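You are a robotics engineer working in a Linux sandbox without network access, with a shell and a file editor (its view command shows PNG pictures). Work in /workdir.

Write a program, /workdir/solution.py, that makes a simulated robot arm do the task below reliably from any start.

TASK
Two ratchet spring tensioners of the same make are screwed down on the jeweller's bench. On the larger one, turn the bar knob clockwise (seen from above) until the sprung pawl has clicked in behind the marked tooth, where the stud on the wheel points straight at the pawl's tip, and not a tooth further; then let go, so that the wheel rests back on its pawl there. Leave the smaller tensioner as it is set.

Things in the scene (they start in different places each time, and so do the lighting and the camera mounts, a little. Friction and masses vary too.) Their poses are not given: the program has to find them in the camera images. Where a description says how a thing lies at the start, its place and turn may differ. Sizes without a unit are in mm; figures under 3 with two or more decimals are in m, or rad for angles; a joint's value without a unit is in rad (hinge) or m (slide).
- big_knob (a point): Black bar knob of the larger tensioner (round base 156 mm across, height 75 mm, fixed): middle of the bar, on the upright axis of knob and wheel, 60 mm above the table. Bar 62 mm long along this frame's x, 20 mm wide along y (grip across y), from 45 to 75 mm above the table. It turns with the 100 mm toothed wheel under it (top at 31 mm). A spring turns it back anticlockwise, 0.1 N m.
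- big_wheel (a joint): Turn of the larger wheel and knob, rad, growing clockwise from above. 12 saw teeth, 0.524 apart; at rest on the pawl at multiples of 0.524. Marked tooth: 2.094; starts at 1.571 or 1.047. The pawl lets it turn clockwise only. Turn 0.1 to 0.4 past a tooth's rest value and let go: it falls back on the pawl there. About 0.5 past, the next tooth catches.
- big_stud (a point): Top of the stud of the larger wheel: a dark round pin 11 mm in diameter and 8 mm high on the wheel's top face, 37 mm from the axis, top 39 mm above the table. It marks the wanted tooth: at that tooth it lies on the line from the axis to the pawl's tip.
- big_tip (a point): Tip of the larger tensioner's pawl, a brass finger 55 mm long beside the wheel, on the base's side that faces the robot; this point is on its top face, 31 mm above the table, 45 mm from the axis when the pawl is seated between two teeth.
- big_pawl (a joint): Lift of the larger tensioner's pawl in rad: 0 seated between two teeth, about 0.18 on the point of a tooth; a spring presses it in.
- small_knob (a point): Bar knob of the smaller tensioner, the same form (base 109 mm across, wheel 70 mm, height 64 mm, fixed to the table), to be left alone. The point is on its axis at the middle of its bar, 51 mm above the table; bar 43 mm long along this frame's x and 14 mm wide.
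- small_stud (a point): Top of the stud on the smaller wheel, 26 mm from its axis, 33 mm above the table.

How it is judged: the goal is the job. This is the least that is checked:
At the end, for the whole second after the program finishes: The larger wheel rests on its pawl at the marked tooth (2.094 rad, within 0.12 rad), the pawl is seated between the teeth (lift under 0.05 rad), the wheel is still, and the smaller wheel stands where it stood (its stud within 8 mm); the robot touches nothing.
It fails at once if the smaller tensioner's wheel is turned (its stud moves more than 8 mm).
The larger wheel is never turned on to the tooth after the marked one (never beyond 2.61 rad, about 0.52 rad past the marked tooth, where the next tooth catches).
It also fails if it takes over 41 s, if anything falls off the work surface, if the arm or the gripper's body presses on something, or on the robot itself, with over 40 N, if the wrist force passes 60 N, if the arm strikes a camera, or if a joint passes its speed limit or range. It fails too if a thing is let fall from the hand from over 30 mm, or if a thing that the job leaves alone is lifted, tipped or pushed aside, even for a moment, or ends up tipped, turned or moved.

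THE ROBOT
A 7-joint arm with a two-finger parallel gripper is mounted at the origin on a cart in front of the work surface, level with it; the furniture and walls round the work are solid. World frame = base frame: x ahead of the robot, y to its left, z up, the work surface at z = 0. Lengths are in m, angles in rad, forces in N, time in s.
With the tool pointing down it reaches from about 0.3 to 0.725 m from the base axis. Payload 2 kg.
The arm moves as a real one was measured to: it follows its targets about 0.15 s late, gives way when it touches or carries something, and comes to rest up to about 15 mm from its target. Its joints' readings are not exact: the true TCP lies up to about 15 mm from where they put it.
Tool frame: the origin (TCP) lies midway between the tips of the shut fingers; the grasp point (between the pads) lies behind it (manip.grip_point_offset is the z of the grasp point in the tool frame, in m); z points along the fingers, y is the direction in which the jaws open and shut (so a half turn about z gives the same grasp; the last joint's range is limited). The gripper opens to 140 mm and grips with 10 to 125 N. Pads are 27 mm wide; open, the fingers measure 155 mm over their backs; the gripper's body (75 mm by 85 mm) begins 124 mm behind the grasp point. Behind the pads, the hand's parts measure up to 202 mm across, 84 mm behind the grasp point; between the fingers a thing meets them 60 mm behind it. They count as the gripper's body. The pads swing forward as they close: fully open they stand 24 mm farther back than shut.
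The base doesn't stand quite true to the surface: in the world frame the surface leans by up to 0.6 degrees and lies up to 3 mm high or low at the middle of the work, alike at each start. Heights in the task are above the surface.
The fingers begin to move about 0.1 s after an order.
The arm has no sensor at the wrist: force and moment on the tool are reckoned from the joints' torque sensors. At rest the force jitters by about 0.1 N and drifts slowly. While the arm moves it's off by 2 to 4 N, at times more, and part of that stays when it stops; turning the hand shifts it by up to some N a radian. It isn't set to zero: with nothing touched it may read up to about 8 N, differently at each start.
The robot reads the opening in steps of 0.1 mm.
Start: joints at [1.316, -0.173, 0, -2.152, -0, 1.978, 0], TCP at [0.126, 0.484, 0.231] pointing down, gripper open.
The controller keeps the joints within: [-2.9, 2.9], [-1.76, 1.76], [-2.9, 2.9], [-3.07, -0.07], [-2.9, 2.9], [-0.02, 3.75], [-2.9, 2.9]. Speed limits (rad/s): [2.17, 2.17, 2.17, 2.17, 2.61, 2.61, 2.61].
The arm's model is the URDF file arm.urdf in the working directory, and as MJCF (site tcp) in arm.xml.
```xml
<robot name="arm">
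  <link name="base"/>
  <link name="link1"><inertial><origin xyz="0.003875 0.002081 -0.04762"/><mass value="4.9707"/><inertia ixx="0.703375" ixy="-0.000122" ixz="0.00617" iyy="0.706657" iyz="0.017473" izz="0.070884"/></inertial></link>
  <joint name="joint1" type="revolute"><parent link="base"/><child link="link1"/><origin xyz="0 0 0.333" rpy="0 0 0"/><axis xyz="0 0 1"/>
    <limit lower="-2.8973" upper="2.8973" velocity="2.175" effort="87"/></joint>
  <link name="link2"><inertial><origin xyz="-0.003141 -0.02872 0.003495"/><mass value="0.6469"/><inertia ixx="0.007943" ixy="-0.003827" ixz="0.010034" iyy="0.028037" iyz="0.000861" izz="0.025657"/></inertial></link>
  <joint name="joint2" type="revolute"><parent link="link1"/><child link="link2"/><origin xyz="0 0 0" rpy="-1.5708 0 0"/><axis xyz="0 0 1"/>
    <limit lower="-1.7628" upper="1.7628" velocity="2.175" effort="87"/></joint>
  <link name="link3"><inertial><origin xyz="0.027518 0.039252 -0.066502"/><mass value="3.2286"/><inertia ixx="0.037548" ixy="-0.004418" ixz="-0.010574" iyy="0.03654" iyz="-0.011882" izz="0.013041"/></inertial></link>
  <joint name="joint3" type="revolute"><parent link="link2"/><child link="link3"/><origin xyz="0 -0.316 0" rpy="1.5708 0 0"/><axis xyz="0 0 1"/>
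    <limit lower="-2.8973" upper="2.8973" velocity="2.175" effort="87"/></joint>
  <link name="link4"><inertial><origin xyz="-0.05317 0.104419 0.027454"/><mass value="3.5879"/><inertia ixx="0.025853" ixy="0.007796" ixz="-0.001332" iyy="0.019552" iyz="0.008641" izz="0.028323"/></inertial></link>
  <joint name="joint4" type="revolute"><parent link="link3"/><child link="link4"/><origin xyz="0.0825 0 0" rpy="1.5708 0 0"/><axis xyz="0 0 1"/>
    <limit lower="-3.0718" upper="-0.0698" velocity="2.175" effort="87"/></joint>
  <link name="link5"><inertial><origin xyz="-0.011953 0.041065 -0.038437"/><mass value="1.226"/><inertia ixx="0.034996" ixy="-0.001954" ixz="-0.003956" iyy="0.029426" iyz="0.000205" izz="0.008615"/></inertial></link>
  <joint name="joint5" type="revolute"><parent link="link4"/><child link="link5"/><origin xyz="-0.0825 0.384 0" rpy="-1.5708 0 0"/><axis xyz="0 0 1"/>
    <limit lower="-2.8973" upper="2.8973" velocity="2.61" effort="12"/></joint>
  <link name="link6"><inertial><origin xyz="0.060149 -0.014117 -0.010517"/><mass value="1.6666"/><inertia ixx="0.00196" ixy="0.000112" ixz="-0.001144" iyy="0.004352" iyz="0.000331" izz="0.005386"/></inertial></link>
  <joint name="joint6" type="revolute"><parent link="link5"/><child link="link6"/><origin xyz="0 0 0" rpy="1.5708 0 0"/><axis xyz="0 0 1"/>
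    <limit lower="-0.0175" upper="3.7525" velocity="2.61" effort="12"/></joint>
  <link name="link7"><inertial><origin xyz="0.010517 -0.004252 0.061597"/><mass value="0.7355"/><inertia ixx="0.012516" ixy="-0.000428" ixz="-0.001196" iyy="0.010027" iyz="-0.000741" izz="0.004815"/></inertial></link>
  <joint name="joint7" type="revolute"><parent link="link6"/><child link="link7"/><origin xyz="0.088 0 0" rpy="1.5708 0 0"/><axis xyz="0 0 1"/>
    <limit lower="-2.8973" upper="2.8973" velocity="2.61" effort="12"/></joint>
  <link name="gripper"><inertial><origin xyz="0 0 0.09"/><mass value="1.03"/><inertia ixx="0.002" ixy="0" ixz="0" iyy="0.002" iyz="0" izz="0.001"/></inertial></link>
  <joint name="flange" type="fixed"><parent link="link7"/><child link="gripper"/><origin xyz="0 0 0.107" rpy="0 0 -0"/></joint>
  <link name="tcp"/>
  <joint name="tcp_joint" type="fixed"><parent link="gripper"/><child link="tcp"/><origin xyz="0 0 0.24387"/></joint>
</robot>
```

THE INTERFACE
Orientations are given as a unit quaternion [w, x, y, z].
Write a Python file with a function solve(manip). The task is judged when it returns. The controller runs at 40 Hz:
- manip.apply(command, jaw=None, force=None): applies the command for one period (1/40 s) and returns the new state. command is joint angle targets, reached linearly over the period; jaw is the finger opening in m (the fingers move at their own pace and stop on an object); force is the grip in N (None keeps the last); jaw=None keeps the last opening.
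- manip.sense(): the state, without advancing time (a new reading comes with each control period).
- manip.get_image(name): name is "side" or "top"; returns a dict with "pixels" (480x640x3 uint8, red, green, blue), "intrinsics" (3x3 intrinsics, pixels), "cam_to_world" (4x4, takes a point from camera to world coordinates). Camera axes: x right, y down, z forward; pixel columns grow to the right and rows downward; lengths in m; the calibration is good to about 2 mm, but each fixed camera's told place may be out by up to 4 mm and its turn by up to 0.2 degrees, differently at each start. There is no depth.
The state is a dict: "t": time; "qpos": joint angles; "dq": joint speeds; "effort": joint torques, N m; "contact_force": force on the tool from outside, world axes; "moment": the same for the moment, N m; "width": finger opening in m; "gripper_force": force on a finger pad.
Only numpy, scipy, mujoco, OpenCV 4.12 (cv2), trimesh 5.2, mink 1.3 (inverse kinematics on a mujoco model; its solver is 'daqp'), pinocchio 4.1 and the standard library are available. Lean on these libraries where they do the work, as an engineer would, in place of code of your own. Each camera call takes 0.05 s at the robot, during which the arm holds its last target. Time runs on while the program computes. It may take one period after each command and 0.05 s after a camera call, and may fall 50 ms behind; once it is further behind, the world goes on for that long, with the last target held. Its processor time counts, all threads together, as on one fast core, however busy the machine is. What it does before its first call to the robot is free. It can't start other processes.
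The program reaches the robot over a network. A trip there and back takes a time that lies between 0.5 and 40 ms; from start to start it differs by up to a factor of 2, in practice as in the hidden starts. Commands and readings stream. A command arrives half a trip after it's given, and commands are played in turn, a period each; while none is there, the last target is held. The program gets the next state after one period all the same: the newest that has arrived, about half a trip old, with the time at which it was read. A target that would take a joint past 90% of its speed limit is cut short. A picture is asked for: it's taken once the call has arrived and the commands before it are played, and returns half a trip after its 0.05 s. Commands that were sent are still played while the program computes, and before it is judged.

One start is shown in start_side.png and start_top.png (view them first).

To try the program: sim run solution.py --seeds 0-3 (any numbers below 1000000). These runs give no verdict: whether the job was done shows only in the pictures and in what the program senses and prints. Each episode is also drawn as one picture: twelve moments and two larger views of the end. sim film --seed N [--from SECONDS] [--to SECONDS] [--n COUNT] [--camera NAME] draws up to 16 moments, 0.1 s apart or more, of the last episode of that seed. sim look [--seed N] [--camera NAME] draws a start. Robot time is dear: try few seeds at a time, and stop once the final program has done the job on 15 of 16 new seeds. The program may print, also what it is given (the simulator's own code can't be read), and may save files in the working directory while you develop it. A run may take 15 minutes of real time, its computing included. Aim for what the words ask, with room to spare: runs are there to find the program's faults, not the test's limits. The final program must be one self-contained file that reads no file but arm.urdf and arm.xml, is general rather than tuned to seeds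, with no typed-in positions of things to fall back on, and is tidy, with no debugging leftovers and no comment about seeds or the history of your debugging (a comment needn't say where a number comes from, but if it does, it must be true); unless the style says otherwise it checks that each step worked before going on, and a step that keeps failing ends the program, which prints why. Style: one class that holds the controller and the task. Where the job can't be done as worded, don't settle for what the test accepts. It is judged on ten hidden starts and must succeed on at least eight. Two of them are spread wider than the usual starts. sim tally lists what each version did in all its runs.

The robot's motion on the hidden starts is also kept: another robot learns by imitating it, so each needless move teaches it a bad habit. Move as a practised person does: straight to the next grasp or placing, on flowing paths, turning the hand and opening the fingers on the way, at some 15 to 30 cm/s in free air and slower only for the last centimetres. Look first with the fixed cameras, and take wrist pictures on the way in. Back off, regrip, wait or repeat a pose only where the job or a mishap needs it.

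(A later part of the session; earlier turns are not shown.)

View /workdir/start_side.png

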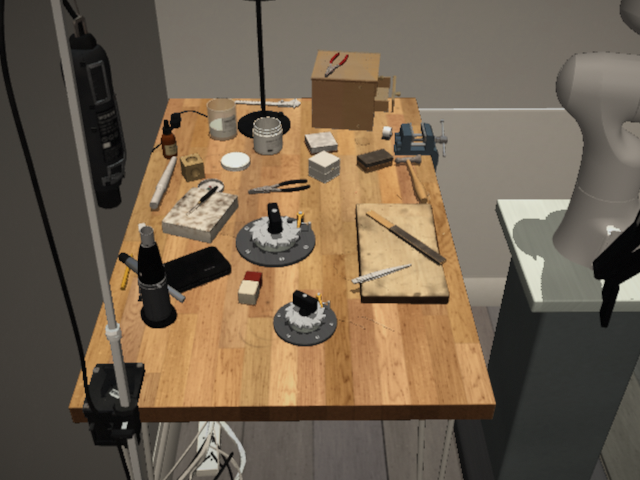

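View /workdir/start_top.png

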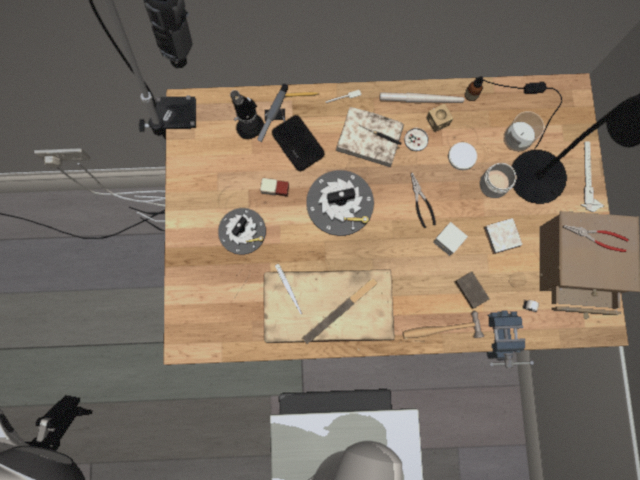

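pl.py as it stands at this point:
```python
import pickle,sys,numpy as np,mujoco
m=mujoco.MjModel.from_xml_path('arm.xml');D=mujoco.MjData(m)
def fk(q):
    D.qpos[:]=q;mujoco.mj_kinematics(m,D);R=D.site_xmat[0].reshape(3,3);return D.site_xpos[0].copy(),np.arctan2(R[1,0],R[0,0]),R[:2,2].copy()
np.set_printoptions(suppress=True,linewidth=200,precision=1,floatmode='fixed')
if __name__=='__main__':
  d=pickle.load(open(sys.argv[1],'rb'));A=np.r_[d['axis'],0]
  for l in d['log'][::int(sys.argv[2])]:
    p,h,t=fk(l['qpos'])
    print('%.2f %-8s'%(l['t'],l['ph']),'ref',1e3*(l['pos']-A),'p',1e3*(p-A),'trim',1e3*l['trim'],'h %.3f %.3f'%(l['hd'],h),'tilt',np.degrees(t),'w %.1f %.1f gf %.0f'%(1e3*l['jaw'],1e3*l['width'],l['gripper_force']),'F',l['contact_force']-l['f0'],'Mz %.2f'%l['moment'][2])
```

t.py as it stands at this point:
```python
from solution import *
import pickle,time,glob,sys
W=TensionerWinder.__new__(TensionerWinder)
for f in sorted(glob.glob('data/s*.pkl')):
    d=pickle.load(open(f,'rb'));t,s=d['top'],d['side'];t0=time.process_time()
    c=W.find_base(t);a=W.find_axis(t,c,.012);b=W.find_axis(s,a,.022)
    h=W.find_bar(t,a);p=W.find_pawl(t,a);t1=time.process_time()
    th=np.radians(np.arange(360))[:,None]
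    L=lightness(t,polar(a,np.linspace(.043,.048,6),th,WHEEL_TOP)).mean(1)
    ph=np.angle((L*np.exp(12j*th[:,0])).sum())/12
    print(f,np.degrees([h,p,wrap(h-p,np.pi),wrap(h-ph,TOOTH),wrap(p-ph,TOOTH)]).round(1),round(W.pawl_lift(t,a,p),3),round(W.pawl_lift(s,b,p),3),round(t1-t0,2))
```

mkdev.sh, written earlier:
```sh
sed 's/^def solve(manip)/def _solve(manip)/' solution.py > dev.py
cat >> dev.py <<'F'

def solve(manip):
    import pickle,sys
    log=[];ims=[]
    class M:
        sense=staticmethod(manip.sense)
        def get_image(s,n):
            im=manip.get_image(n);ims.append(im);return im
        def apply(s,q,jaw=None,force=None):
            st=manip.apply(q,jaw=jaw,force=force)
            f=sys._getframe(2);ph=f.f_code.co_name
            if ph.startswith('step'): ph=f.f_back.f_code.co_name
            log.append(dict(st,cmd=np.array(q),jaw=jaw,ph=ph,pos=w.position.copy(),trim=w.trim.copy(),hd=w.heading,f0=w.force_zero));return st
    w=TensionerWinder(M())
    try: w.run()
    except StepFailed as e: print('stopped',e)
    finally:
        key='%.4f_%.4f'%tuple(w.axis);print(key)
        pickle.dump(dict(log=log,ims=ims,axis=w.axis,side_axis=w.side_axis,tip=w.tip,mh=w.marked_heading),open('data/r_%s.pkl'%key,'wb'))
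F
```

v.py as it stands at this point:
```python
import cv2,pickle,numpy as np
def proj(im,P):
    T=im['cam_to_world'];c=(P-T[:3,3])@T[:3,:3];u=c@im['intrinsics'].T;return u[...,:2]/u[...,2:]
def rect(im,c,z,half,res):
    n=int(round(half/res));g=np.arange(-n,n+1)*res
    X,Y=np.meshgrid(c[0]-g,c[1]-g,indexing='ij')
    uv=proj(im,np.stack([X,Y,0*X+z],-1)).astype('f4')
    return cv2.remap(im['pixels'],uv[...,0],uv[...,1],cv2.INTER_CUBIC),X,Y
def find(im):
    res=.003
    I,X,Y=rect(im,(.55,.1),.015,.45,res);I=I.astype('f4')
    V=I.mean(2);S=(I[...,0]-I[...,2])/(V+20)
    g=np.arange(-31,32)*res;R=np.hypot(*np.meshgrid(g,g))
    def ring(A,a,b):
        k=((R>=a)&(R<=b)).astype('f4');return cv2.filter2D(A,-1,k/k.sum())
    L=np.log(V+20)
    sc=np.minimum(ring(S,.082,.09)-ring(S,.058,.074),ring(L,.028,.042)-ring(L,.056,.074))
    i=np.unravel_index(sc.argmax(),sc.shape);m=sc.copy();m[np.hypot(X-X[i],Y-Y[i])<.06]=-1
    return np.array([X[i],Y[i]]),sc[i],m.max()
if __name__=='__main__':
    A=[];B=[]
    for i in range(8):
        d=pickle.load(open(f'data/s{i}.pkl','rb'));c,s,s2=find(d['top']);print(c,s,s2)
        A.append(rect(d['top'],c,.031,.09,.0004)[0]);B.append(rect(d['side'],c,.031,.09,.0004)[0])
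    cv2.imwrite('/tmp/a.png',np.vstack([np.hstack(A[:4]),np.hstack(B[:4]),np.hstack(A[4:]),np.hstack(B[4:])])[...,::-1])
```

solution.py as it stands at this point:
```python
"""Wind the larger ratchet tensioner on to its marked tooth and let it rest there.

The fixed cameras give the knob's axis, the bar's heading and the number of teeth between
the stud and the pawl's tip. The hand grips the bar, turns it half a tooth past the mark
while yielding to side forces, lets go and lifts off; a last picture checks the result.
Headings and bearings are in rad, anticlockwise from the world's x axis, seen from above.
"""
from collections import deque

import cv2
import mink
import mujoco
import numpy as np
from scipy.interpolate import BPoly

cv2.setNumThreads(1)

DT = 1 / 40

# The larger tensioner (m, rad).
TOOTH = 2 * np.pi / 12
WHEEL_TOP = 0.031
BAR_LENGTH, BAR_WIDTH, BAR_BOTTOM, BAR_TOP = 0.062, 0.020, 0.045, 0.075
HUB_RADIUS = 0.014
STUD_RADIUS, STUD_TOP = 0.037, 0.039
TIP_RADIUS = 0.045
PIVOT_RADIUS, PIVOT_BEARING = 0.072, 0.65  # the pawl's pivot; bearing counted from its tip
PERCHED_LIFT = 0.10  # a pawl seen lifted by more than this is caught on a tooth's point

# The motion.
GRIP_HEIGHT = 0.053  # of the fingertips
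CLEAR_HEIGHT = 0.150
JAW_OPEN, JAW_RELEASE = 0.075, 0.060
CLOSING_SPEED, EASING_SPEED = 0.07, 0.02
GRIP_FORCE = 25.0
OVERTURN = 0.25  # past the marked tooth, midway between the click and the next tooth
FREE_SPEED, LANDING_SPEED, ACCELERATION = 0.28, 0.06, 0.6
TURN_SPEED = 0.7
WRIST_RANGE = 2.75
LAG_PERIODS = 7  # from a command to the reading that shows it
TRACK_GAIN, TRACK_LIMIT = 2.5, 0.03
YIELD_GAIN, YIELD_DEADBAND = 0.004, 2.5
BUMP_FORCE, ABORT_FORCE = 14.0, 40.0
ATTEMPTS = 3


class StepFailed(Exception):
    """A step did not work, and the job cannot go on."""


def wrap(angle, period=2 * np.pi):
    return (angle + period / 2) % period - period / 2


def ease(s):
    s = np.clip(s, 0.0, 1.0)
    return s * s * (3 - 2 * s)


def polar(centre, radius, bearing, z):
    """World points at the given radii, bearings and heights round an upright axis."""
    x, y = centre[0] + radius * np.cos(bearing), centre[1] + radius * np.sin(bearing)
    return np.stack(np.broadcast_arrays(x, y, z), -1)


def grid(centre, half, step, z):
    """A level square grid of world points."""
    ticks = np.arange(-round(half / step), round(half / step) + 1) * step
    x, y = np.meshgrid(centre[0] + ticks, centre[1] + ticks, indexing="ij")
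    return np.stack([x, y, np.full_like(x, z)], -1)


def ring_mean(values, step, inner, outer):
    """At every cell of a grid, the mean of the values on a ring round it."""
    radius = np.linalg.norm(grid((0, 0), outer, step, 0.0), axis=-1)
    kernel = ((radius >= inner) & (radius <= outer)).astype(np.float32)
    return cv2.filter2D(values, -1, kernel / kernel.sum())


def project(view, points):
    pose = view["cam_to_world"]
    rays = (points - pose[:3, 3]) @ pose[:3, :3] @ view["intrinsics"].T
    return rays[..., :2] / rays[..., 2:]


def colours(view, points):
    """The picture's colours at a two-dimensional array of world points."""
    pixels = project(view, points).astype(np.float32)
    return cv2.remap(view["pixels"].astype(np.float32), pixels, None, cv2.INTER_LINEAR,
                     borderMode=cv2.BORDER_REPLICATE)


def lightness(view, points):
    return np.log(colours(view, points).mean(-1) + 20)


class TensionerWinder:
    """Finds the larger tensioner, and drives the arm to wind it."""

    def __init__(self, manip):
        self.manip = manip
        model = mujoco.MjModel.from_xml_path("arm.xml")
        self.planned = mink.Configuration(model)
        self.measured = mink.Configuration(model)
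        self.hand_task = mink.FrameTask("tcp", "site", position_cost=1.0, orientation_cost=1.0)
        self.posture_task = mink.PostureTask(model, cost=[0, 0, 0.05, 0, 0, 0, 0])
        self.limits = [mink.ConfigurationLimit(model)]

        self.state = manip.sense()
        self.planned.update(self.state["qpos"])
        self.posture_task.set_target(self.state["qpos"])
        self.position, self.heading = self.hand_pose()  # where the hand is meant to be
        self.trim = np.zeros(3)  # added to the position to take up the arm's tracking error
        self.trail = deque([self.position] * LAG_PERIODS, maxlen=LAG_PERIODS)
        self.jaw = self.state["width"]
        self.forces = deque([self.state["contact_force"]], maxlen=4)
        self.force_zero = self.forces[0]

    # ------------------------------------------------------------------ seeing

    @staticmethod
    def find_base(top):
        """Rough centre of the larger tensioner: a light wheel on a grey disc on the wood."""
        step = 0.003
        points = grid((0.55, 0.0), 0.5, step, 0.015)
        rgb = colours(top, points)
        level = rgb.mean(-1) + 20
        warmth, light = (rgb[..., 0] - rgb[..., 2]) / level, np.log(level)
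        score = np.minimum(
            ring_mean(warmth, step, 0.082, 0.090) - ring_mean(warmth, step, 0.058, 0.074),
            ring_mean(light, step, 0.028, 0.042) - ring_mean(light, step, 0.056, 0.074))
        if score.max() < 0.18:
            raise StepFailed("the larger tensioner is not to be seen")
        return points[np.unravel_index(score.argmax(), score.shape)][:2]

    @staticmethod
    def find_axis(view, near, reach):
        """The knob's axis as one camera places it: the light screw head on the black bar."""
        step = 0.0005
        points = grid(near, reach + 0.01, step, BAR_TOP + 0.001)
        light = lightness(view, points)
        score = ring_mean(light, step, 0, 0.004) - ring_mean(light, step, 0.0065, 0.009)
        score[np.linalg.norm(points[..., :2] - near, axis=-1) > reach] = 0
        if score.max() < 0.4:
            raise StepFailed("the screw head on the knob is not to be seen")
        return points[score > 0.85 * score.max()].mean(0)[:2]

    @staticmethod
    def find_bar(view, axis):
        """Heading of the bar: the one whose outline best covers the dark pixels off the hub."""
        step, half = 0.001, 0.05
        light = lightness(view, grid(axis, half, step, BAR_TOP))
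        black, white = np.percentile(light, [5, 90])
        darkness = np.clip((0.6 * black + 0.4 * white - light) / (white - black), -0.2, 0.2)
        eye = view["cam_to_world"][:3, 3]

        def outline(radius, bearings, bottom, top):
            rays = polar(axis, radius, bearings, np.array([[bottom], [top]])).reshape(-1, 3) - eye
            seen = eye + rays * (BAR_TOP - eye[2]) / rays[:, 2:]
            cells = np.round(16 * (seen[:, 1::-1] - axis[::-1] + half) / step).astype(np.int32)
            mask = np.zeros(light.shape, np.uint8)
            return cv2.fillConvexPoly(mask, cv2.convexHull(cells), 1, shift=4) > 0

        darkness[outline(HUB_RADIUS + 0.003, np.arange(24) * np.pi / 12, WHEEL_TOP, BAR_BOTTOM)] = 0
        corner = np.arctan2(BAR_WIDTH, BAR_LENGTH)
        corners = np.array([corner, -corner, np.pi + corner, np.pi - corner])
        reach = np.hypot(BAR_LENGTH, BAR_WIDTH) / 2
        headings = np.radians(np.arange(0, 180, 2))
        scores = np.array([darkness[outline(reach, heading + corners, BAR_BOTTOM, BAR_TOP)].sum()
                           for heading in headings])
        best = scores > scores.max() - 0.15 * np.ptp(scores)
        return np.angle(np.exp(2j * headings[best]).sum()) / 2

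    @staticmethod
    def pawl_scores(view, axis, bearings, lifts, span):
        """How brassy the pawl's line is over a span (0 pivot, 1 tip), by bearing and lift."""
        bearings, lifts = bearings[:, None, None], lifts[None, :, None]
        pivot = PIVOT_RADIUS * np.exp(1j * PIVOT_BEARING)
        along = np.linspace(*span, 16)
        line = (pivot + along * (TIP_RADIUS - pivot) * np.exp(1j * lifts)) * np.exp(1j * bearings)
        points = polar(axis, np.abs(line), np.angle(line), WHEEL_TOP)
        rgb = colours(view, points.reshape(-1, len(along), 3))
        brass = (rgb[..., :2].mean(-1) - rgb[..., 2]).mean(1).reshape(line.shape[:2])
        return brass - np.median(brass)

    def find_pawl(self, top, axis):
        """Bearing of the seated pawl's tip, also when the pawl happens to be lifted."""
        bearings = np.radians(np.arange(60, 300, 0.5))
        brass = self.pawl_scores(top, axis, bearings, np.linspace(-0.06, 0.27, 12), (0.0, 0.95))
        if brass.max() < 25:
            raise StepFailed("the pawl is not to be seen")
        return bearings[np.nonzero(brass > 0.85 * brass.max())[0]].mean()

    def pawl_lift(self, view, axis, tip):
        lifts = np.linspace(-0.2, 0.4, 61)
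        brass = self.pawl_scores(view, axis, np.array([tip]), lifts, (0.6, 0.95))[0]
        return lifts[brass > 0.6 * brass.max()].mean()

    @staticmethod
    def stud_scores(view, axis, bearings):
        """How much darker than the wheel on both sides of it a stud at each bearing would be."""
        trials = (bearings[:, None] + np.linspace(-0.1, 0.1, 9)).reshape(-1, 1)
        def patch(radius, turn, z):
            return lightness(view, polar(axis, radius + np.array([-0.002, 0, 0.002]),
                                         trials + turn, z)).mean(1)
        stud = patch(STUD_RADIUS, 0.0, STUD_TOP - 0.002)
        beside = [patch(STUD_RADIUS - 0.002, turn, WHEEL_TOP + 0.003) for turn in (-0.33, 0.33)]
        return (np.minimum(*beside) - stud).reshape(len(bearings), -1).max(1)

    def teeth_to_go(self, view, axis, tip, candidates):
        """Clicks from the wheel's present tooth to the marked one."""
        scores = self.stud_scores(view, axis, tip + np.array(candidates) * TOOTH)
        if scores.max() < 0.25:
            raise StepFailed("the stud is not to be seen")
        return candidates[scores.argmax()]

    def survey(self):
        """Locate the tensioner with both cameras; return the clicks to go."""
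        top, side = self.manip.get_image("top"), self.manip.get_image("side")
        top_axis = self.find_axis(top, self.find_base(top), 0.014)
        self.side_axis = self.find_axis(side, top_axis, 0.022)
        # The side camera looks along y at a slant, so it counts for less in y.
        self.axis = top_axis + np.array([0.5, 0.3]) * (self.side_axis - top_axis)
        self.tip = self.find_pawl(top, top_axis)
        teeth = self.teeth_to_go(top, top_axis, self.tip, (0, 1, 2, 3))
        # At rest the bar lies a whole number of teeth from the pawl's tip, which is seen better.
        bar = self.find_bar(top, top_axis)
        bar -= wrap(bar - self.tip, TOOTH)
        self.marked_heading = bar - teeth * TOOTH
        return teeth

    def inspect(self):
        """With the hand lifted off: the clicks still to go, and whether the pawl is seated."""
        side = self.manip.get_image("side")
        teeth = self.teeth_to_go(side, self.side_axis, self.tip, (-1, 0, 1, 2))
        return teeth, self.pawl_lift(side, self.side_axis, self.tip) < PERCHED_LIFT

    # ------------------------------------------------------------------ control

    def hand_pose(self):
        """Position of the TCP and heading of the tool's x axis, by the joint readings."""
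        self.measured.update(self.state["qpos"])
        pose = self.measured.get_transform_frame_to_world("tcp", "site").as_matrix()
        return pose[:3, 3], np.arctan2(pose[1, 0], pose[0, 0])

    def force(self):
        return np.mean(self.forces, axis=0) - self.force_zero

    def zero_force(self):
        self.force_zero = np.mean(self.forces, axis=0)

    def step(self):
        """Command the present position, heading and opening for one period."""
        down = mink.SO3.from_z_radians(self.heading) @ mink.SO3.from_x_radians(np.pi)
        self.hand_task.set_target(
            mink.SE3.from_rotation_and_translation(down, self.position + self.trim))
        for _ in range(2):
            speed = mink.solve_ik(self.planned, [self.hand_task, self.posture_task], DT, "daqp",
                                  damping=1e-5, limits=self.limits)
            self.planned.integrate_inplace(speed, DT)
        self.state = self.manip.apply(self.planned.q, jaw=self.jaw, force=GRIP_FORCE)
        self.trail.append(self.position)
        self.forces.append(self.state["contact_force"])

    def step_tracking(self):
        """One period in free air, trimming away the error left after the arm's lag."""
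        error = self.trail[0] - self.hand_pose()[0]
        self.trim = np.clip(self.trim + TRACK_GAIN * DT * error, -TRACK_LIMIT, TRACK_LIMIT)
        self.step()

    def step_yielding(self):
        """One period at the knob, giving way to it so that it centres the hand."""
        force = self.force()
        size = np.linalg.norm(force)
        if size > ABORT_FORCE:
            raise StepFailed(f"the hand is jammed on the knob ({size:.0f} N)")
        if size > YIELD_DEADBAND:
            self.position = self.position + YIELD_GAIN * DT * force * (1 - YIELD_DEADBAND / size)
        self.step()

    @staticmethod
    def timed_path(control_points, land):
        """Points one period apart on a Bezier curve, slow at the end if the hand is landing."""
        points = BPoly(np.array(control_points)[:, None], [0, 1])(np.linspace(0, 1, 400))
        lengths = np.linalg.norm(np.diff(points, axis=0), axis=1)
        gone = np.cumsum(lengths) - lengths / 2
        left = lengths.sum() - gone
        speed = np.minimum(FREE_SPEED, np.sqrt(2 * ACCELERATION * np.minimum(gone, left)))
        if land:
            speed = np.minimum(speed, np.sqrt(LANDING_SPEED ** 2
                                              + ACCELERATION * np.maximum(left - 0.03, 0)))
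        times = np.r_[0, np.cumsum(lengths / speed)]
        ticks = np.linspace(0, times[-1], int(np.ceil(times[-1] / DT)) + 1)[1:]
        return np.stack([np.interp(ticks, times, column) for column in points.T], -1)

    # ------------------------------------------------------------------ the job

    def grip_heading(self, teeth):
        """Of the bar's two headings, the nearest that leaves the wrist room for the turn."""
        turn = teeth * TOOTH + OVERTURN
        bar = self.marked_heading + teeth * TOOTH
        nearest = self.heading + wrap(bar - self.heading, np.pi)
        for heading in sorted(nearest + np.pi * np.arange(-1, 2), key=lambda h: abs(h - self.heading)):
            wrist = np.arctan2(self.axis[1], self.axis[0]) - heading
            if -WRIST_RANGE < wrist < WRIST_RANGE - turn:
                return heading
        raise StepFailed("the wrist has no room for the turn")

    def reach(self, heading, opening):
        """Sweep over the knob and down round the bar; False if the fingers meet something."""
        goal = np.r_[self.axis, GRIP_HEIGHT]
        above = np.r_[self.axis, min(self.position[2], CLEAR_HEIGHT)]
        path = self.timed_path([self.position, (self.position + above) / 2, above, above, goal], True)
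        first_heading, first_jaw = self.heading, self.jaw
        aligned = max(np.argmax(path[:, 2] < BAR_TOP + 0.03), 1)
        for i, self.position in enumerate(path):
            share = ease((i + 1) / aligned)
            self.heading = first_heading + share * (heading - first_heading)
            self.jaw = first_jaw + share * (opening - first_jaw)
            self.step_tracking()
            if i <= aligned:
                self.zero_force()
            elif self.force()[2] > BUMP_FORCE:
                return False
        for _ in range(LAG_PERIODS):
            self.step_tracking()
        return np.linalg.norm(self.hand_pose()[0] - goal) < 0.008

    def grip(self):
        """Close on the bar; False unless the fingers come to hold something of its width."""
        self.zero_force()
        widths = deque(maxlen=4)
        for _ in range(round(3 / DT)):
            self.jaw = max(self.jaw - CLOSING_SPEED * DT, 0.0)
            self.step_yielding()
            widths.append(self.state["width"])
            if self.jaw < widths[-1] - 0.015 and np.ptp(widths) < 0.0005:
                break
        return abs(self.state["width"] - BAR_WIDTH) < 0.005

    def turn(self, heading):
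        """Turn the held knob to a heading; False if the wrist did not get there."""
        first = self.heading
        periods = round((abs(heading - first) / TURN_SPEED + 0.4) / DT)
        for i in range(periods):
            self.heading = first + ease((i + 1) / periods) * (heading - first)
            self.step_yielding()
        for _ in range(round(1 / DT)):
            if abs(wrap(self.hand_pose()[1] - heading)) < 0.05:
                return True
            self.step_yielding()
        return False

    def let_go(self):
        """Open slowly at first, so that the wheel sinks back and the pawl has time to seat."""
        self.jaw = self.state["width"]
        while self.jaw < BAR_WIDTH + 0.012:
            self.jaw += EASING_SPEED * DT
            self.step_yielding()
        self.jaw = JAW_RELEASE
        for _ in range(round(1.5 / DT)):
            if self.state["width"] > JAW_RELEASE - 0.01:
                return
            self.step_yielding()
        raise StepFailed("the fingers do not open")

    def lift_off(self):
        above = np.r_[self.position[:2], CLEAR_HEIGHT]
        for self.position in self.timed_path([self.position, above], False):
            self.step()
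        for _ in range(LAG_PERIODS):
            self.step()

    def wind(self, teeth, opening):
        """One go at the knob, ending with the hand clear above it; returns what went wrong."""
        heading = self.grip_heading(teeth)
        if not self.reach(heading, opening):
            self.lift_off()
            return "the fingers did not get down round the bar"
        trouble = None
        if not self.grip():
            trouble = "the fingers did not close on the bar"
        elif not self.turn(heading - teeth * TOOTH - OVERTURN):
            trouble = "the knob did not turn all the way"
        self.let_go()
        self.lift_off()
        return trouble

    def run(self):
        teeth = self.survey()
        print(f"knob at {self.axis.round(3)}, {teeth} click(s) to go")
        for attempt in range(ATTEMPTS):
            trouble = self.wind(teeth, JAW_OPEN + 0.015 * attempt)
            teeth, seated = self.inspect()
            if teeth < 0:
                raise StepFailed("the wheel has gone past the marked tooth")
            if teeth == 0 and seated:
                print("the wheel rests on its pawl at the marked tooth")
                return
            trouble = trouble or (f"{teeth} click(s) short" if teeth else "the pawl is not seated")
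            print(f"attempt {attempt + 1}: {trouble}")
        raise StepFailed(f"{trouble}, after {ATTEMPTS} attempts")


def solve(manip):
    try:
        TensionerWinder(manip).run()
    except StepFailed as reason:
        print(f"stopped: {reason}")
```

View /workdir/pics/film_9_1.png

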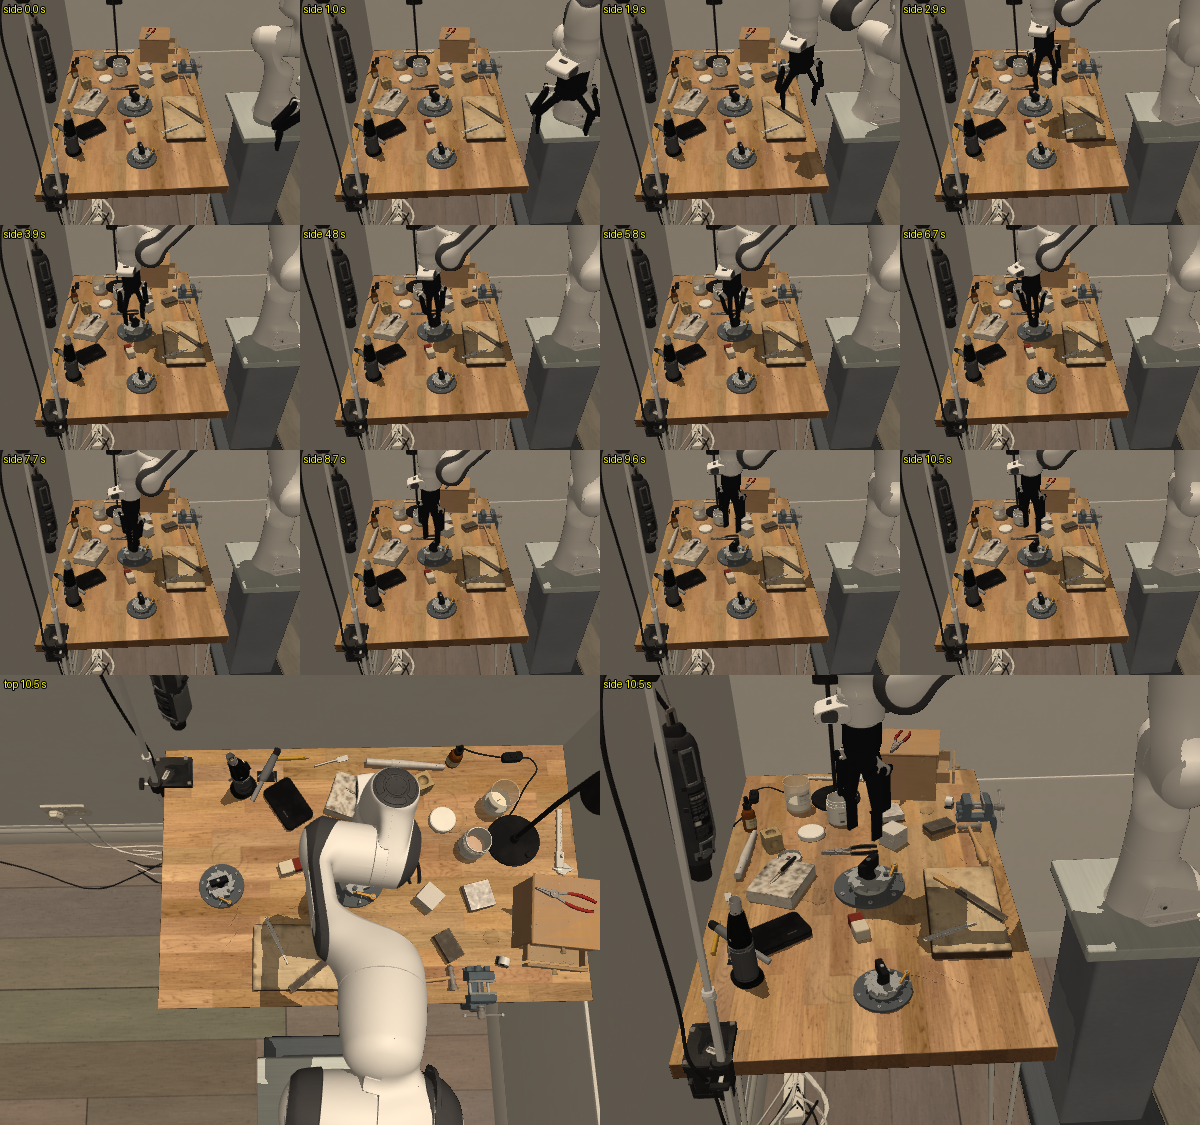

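```bash
cd /workdir; python - <<'E'
s=open('mkdev.sh').read()
s=s.replace("    try: w.run()","    lg=w.let_go;held=[]\n    def let_go():\n        if HOLD: held.append((manip.get_image('side'),manip.get_image('top')))\n        lg()\n    w.let_go=let_go\n    try: w.run()").replace("dict(log=log,","dict(held=held,log=log,").replace("def solve(manip):\n","HOLD=True\ndef solve(manip):\n")
open('mkdev.sh','w').write(s)
E
cat > end.py <<'E'
from solution import *
from pl import fk
import pickle,glob,os,sys
W=TensionerWinder.__new__(TensionerWinder);A=[]
for f in sorted(glob.glob('data/r_*.pkl'),key=os.path.getmtime)[-int(sys.argv[1]):]:
    d=pickle.load(open(f,'rb'));b,p=d['side_axis'],d['tip'];s=d['ims'][-1];L=d['log']
    ta=W.find_axis(d['ims'][0],W.find_base(d['ims'][0]),.014)
    tr=[l for l in L if l['ph']=='turn'];gr=[l for l in L if l['ph']=='grip'];re=[l for l in L if l['ph']=='reach']
    print(f[7:-4],'start',W.stud_scores(d['ims'][0],ta,p+np.arange(4)*TOOTH).round(2),'end',W.stud_scores(s,b,p+np.arange(-1,3)*TOOTH).round(2),'lift %.3f %.3f'%(W.pawl_lift(d['ims'][1],b,p),W.pawl_lift(s,b,p)),
      'over %.3f'%wrap(d['mh']-fk(tr[-1]['qpos'])[1],np.pi),'land',(1e3*(fk(re[-1]['qpos'])[0]-np.r_[d['axis'],GRIP_HEIGHT])).round(0),'grip',(1e3*(fk(gr[-1]['qpos'])[0]-np.r_[d['axis'],GRIP_HEIGHT])).round(0),'turn',(1e3*(fk(tr[-1]['qpos'])[0]-np.r_[d['axis'],GRIP_HEIGHT])).round(0),'w %.1f..%.1f'%(1e3*min(l['width'] for l in tr),1e3*max(l['width'] for l in tr)),'q7 %.2f %.2f'%(tr[0]['qpos'][6],tr[-1]['qpos'][6]))
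    row=[]
    for im in [h[0] for h in d.get('held',[])[:1]]+[s]:
        u=project(im,np.r_[b,.04]).round().astype(int)
        I=cv2.resize(im['pixels'][u[1]-36:u[1]+36,u[0]-40:u[0]+50,::-1],None,fx=5,fy=5,interpolation=cv2.INTER_CUBIC)
        I=(255*(I/255)**.6).astype('u1')
        for k,c in ((0,(0,255,0)),(-.25,(0,255,255)),(-TOOTH,(0,0,255))):
            v=(project(im,polar(b,STUD_RADIUS,p+k,STUD_TOP))-u+[40.5,36.5])*5;cv2.circle(I,tuple(v.astype(int)),2,c,-1)
        row.append(I)
    A+=row
while len(A)%4:A.append(A[0]*0)
cv2.imwrite('/tmp/a.png',np.vstack([np.hstack(A[i:i+4]) for i in range(0,len(A),4)]))
E
sh mkdev.sh; sim run dev.py --seeds 2-5; python end.py 5
```

View /tmp/a.png

```text
seed 2: ran (9.47 s)
  peaks (forces smoothed over 0.04 s; joint_speed as a share of its limit): {'wrist_N': 5.19, 'joint_speed': 0.29}
  printed:
    knob at [0.663 0.231], 1 click(s) to go
    the wheel rests on its pawl at the marked tooth
    0.6628_0.2311
seed 3: ran (21.64 s, 0.06 s of it while the program computed)
  peaks (forces smoothed over 0.04 s; joint_speed as a share of its limit): {'wrist_N': 8.44, 'joint_speed': 0.47}
  printed:
    knob at [ 0.573 -0.117], 2 click(s) to go
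    attempt 1: the pawl is not seated
    attempt 2: the pawl is not seated
    attempt 3: the pawl is not seated
    stopped the pawl is not seated, after 3 attempts
    0.5732_-0.1167
seed 4: ran (9.12 s, 0.07 s of it while the program computed)
  peaks (forces smoothed over 0.04 s; joint_speed as a share of its limit): {'wrist_N': 7.32, 'joint_speed': 0.29}
  printed:
    knob at [0.556 0.272], 1 click(s) to go
    the wheel rests on its pawl at the marked tooth
    0.5560_0.2716
seed 5: ran (9.87 s)
  peaks (forces smoothed over 0.04 s; joint_speed as a share of its limit): {'wrist_N': 6.28, 'joint_speed': 0.33}
  printed:
    knob at [ 0.607 -0.066], 1 click(s) to go
    the wheel rests on its pawl at the marked tooth
    0.6067_-0.0663
seed 2 drawn, picture: /workdir/pics/film_13_2.png
seed 3 drawn, picture: /workdir/pics/film_13_3.png
seed 4 drawn, picture: /workdir/pics/film_13_4.png
seed 5 drawn, picture: /workdir/pics/film_13_5.png
4 run
0.5741_-0.0765 start [ 0.0  0.0  0.5 -0.2] end [-0.6  0.7 -0.2  0.1] lift 0.060 0.060 over 0.202 land [ 2.0 -0.0 -1.0] grip [-0.0 -2.0 -2.0] turn [10.0 -3.0 -2.0] w 20.6..20.6 q7 -2.21 -0.98
0.5560_0.2716 start [ 0.0  0.6 -0.2  0.1] end [-0.0  0.6 -0.1 -0.1] lift 0.150 0.055 over 0.202 land [ 2.0  1.0 -1.0] grip [11.0 -2.0 -0.0] turn [14.0 -4.0 -0.0] w 19.5..19.5 q7 -0.71 -0.01
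0.6628_0.2311 start [ 0.0  0.6 -0.2  0.2] end [-0.0  0.7 -0.2 -0.3] lift 0.020 0.025 over 0.200 land [-1.0 -0.0 -1.0] grip [ 7.0 -0.0  1.0] turn [14.0 -6.0  1.0] w 19.1..19.4 q7 -0.87 -0.17
0.6067_-0.0663 start [ 0.0  0.7 -0.1 -0.8] end [-0.2  0.8 -0.2  0.1] lift 0.060 0.055 over 0.201 land [ 2.0 -0.0 -0.0] grip [ 3.0 -0.0 -2.0] turn [ 8.0 -1.0 -2.0] w 20.4..20.6 q7 -1.78 -1.07
0.5732_-0.1167 start [ 0.0  0.0  0.6 -0.2] end [-0.1  0.5 -0.3  0.1] lift 0.050 0.271 over 0.204 land [ 1.0 -0.0 -0.0] grip [ 3.0 -1.0 -2.0] turn [ 3.0 -1.0 -2.0] w 20.3..20.6 q7 -2.56 -1.33
```

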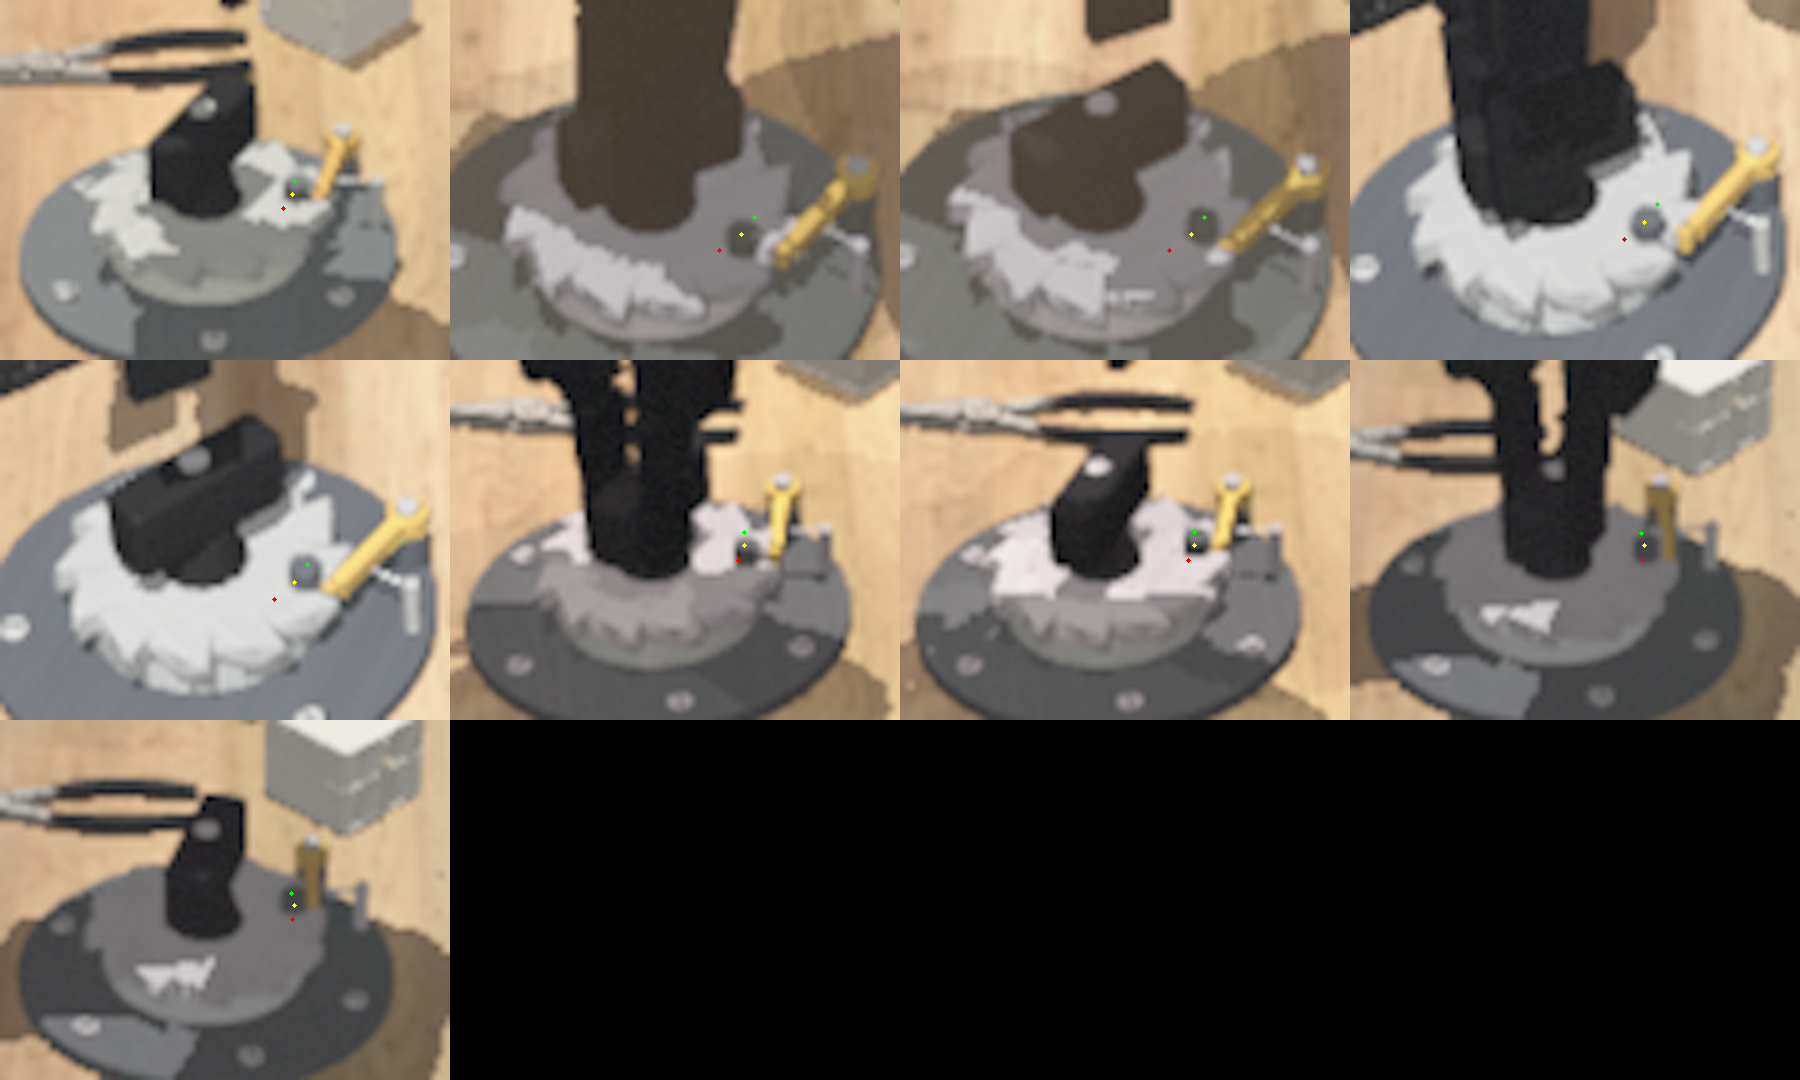

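```bash
cd /workdir; python - <<'E'
s=open('solution.py').read()
s=s.replace("""        brass = (rgb[..., :2].mean(-1) - rgb[..., 2]).mean(1).reshape(line.shape[:2])
        return brass - np.median(brass)
""","""        yellow = (rgb[..., :2].mean(-1) - rgb[..., 2]) / (rgb.mean(-1) + 10)
        return yellow.mean(1).reshape(line.shape[:2])
""")
s=s.replace("        if brass.max() < 25:","        brass -= np.median(brass)\n        if brass.max() < 0.2:")
a=s.index("    def pawl_lift");b=s.index("    @staticmethod\n    def stud_scores")
s=s[:a]+'''    def pawl_lift(self, view, axis, tip):
        """Lift of the pawl, from its edge towards the wheel: beyond the other lies yellow wood."""
        lifts = np.linspace(-0.25, 0.25, 101)
        brass = self.pawl_scores(view, axis, np.array([tip]), lifts, (0.6, 0.95))[0]
        brass -= brass[0]
        return lifts[np.argmax(brass > 0.5 * brass.max())] + PAWL_HALF_ANGLE

'''+s[b:]
s=s.replace("PERCHED_LIFT =","PAWL_HALF_ANGLE = 0.08  # half the pawl's width near its tip, as an angle about the pivot\nPERCHED_LIFT =")
s=s.replace("""        aligned = max(np.argmax(path[:, 2] < BAR_TOP + 0.03), 1)
""","""        aligned = max(np.argmax(path[:, 2] < BAR_TOP + 0.03), 1)
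        # From just above the knob, the hand may need longer to turn than to come down.
        delay = max(round(abs(heading - first_heading) / FREE_TURN_SPEED / DT) - aligned, 0)
        path, aligned = np.pad(path, ((delay, 0), (0, 0)), "edge"), aligned + delay
""")
s=s.replace("TURN_SPEED = 0.7\n","FREE_TURN_SPEED, TURN_SPEED = 1.0, 0.7\nWRIST_SLACK = 0.04  # the wrist stops about this far short of its target\n")
s=s.replace("* (heading - first)\n            self.step_yielding()","* (heading - WRIST_SLACK - first)\n            self.step_yielding()")
s=s.replace("if abs(wrap(self.hand_pose()[1] - heading)) < 0.05:","if wrap(self.hand_pose()[1] - heading) < 0.02:")
open('solution.py','w').write(s)
E
python t.py; python end.py 5 | cut -c1-110
```

```text
data/s0.pkl [ 76.  169.8  86.2   9.7  13.5] 0.005 0.015 0.36
data/s1.pkl [-58.  179.7 -57.7  14.2  11.8] 0.0 0.05 0.36
data/s2.pkl [ 65.  160.7  84.3   7.8  13.5] 0.005 0.0 0.37
data/s3.pkl [-43.  195.9 -58.9  13.   11.9] 0.01 0.04 0.38
data/s4.pkl [ 64.  157.5  86.5   9.9  13.4] 0.095 0.12 0.37
data/s5.pkl [-84.  185.7 -89.7  12.8  12.6] 0.005 0.045 0.27
data/s6.pkl [-79.  162.3 -61.3  11.6  12.9] 0.015 0.05 0.34
data/s7.pkl [-51.  187.9 -58.9  13.2  12.2] 0.005 0.045 0.34
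0.5741_-0.0765 start [ 0.0  0.0  0.5 -0.2] end [-0.6  0.7 -0.2  0.1] lift 0.055 0.050 over 0.202 land [ 2.0 -0
0.5560_0.2716 start [ 0.0  0.6 -0.2  0.1] end [-0.0  0.6 -0.1 -0.1] lift 0.120 0.025 over 0.202 land [ 2.0  1.
0.6628_0.2311 start [ 0.0  0.6 -0.2  0.2] end [-0.0  0.7 -0.2 -0.3] lift -0.005 -0.005 over 0.200 land [-1.0 -
0.6067_-0.0663 start [ 0.0  0.7 -0.1 -0.8] end [-0.2  0.8 -0.2  0.1] lift 0.050 0.040 over 0.201 land [ 2.0 -0
0.5732_-0.1167 start [ 0.0  0.0  0.6 -0.2] end [-0.1  0.5 -0.3  0.1] lift 0.045 0.030 over 0.204 land [ 1.0 -0
```

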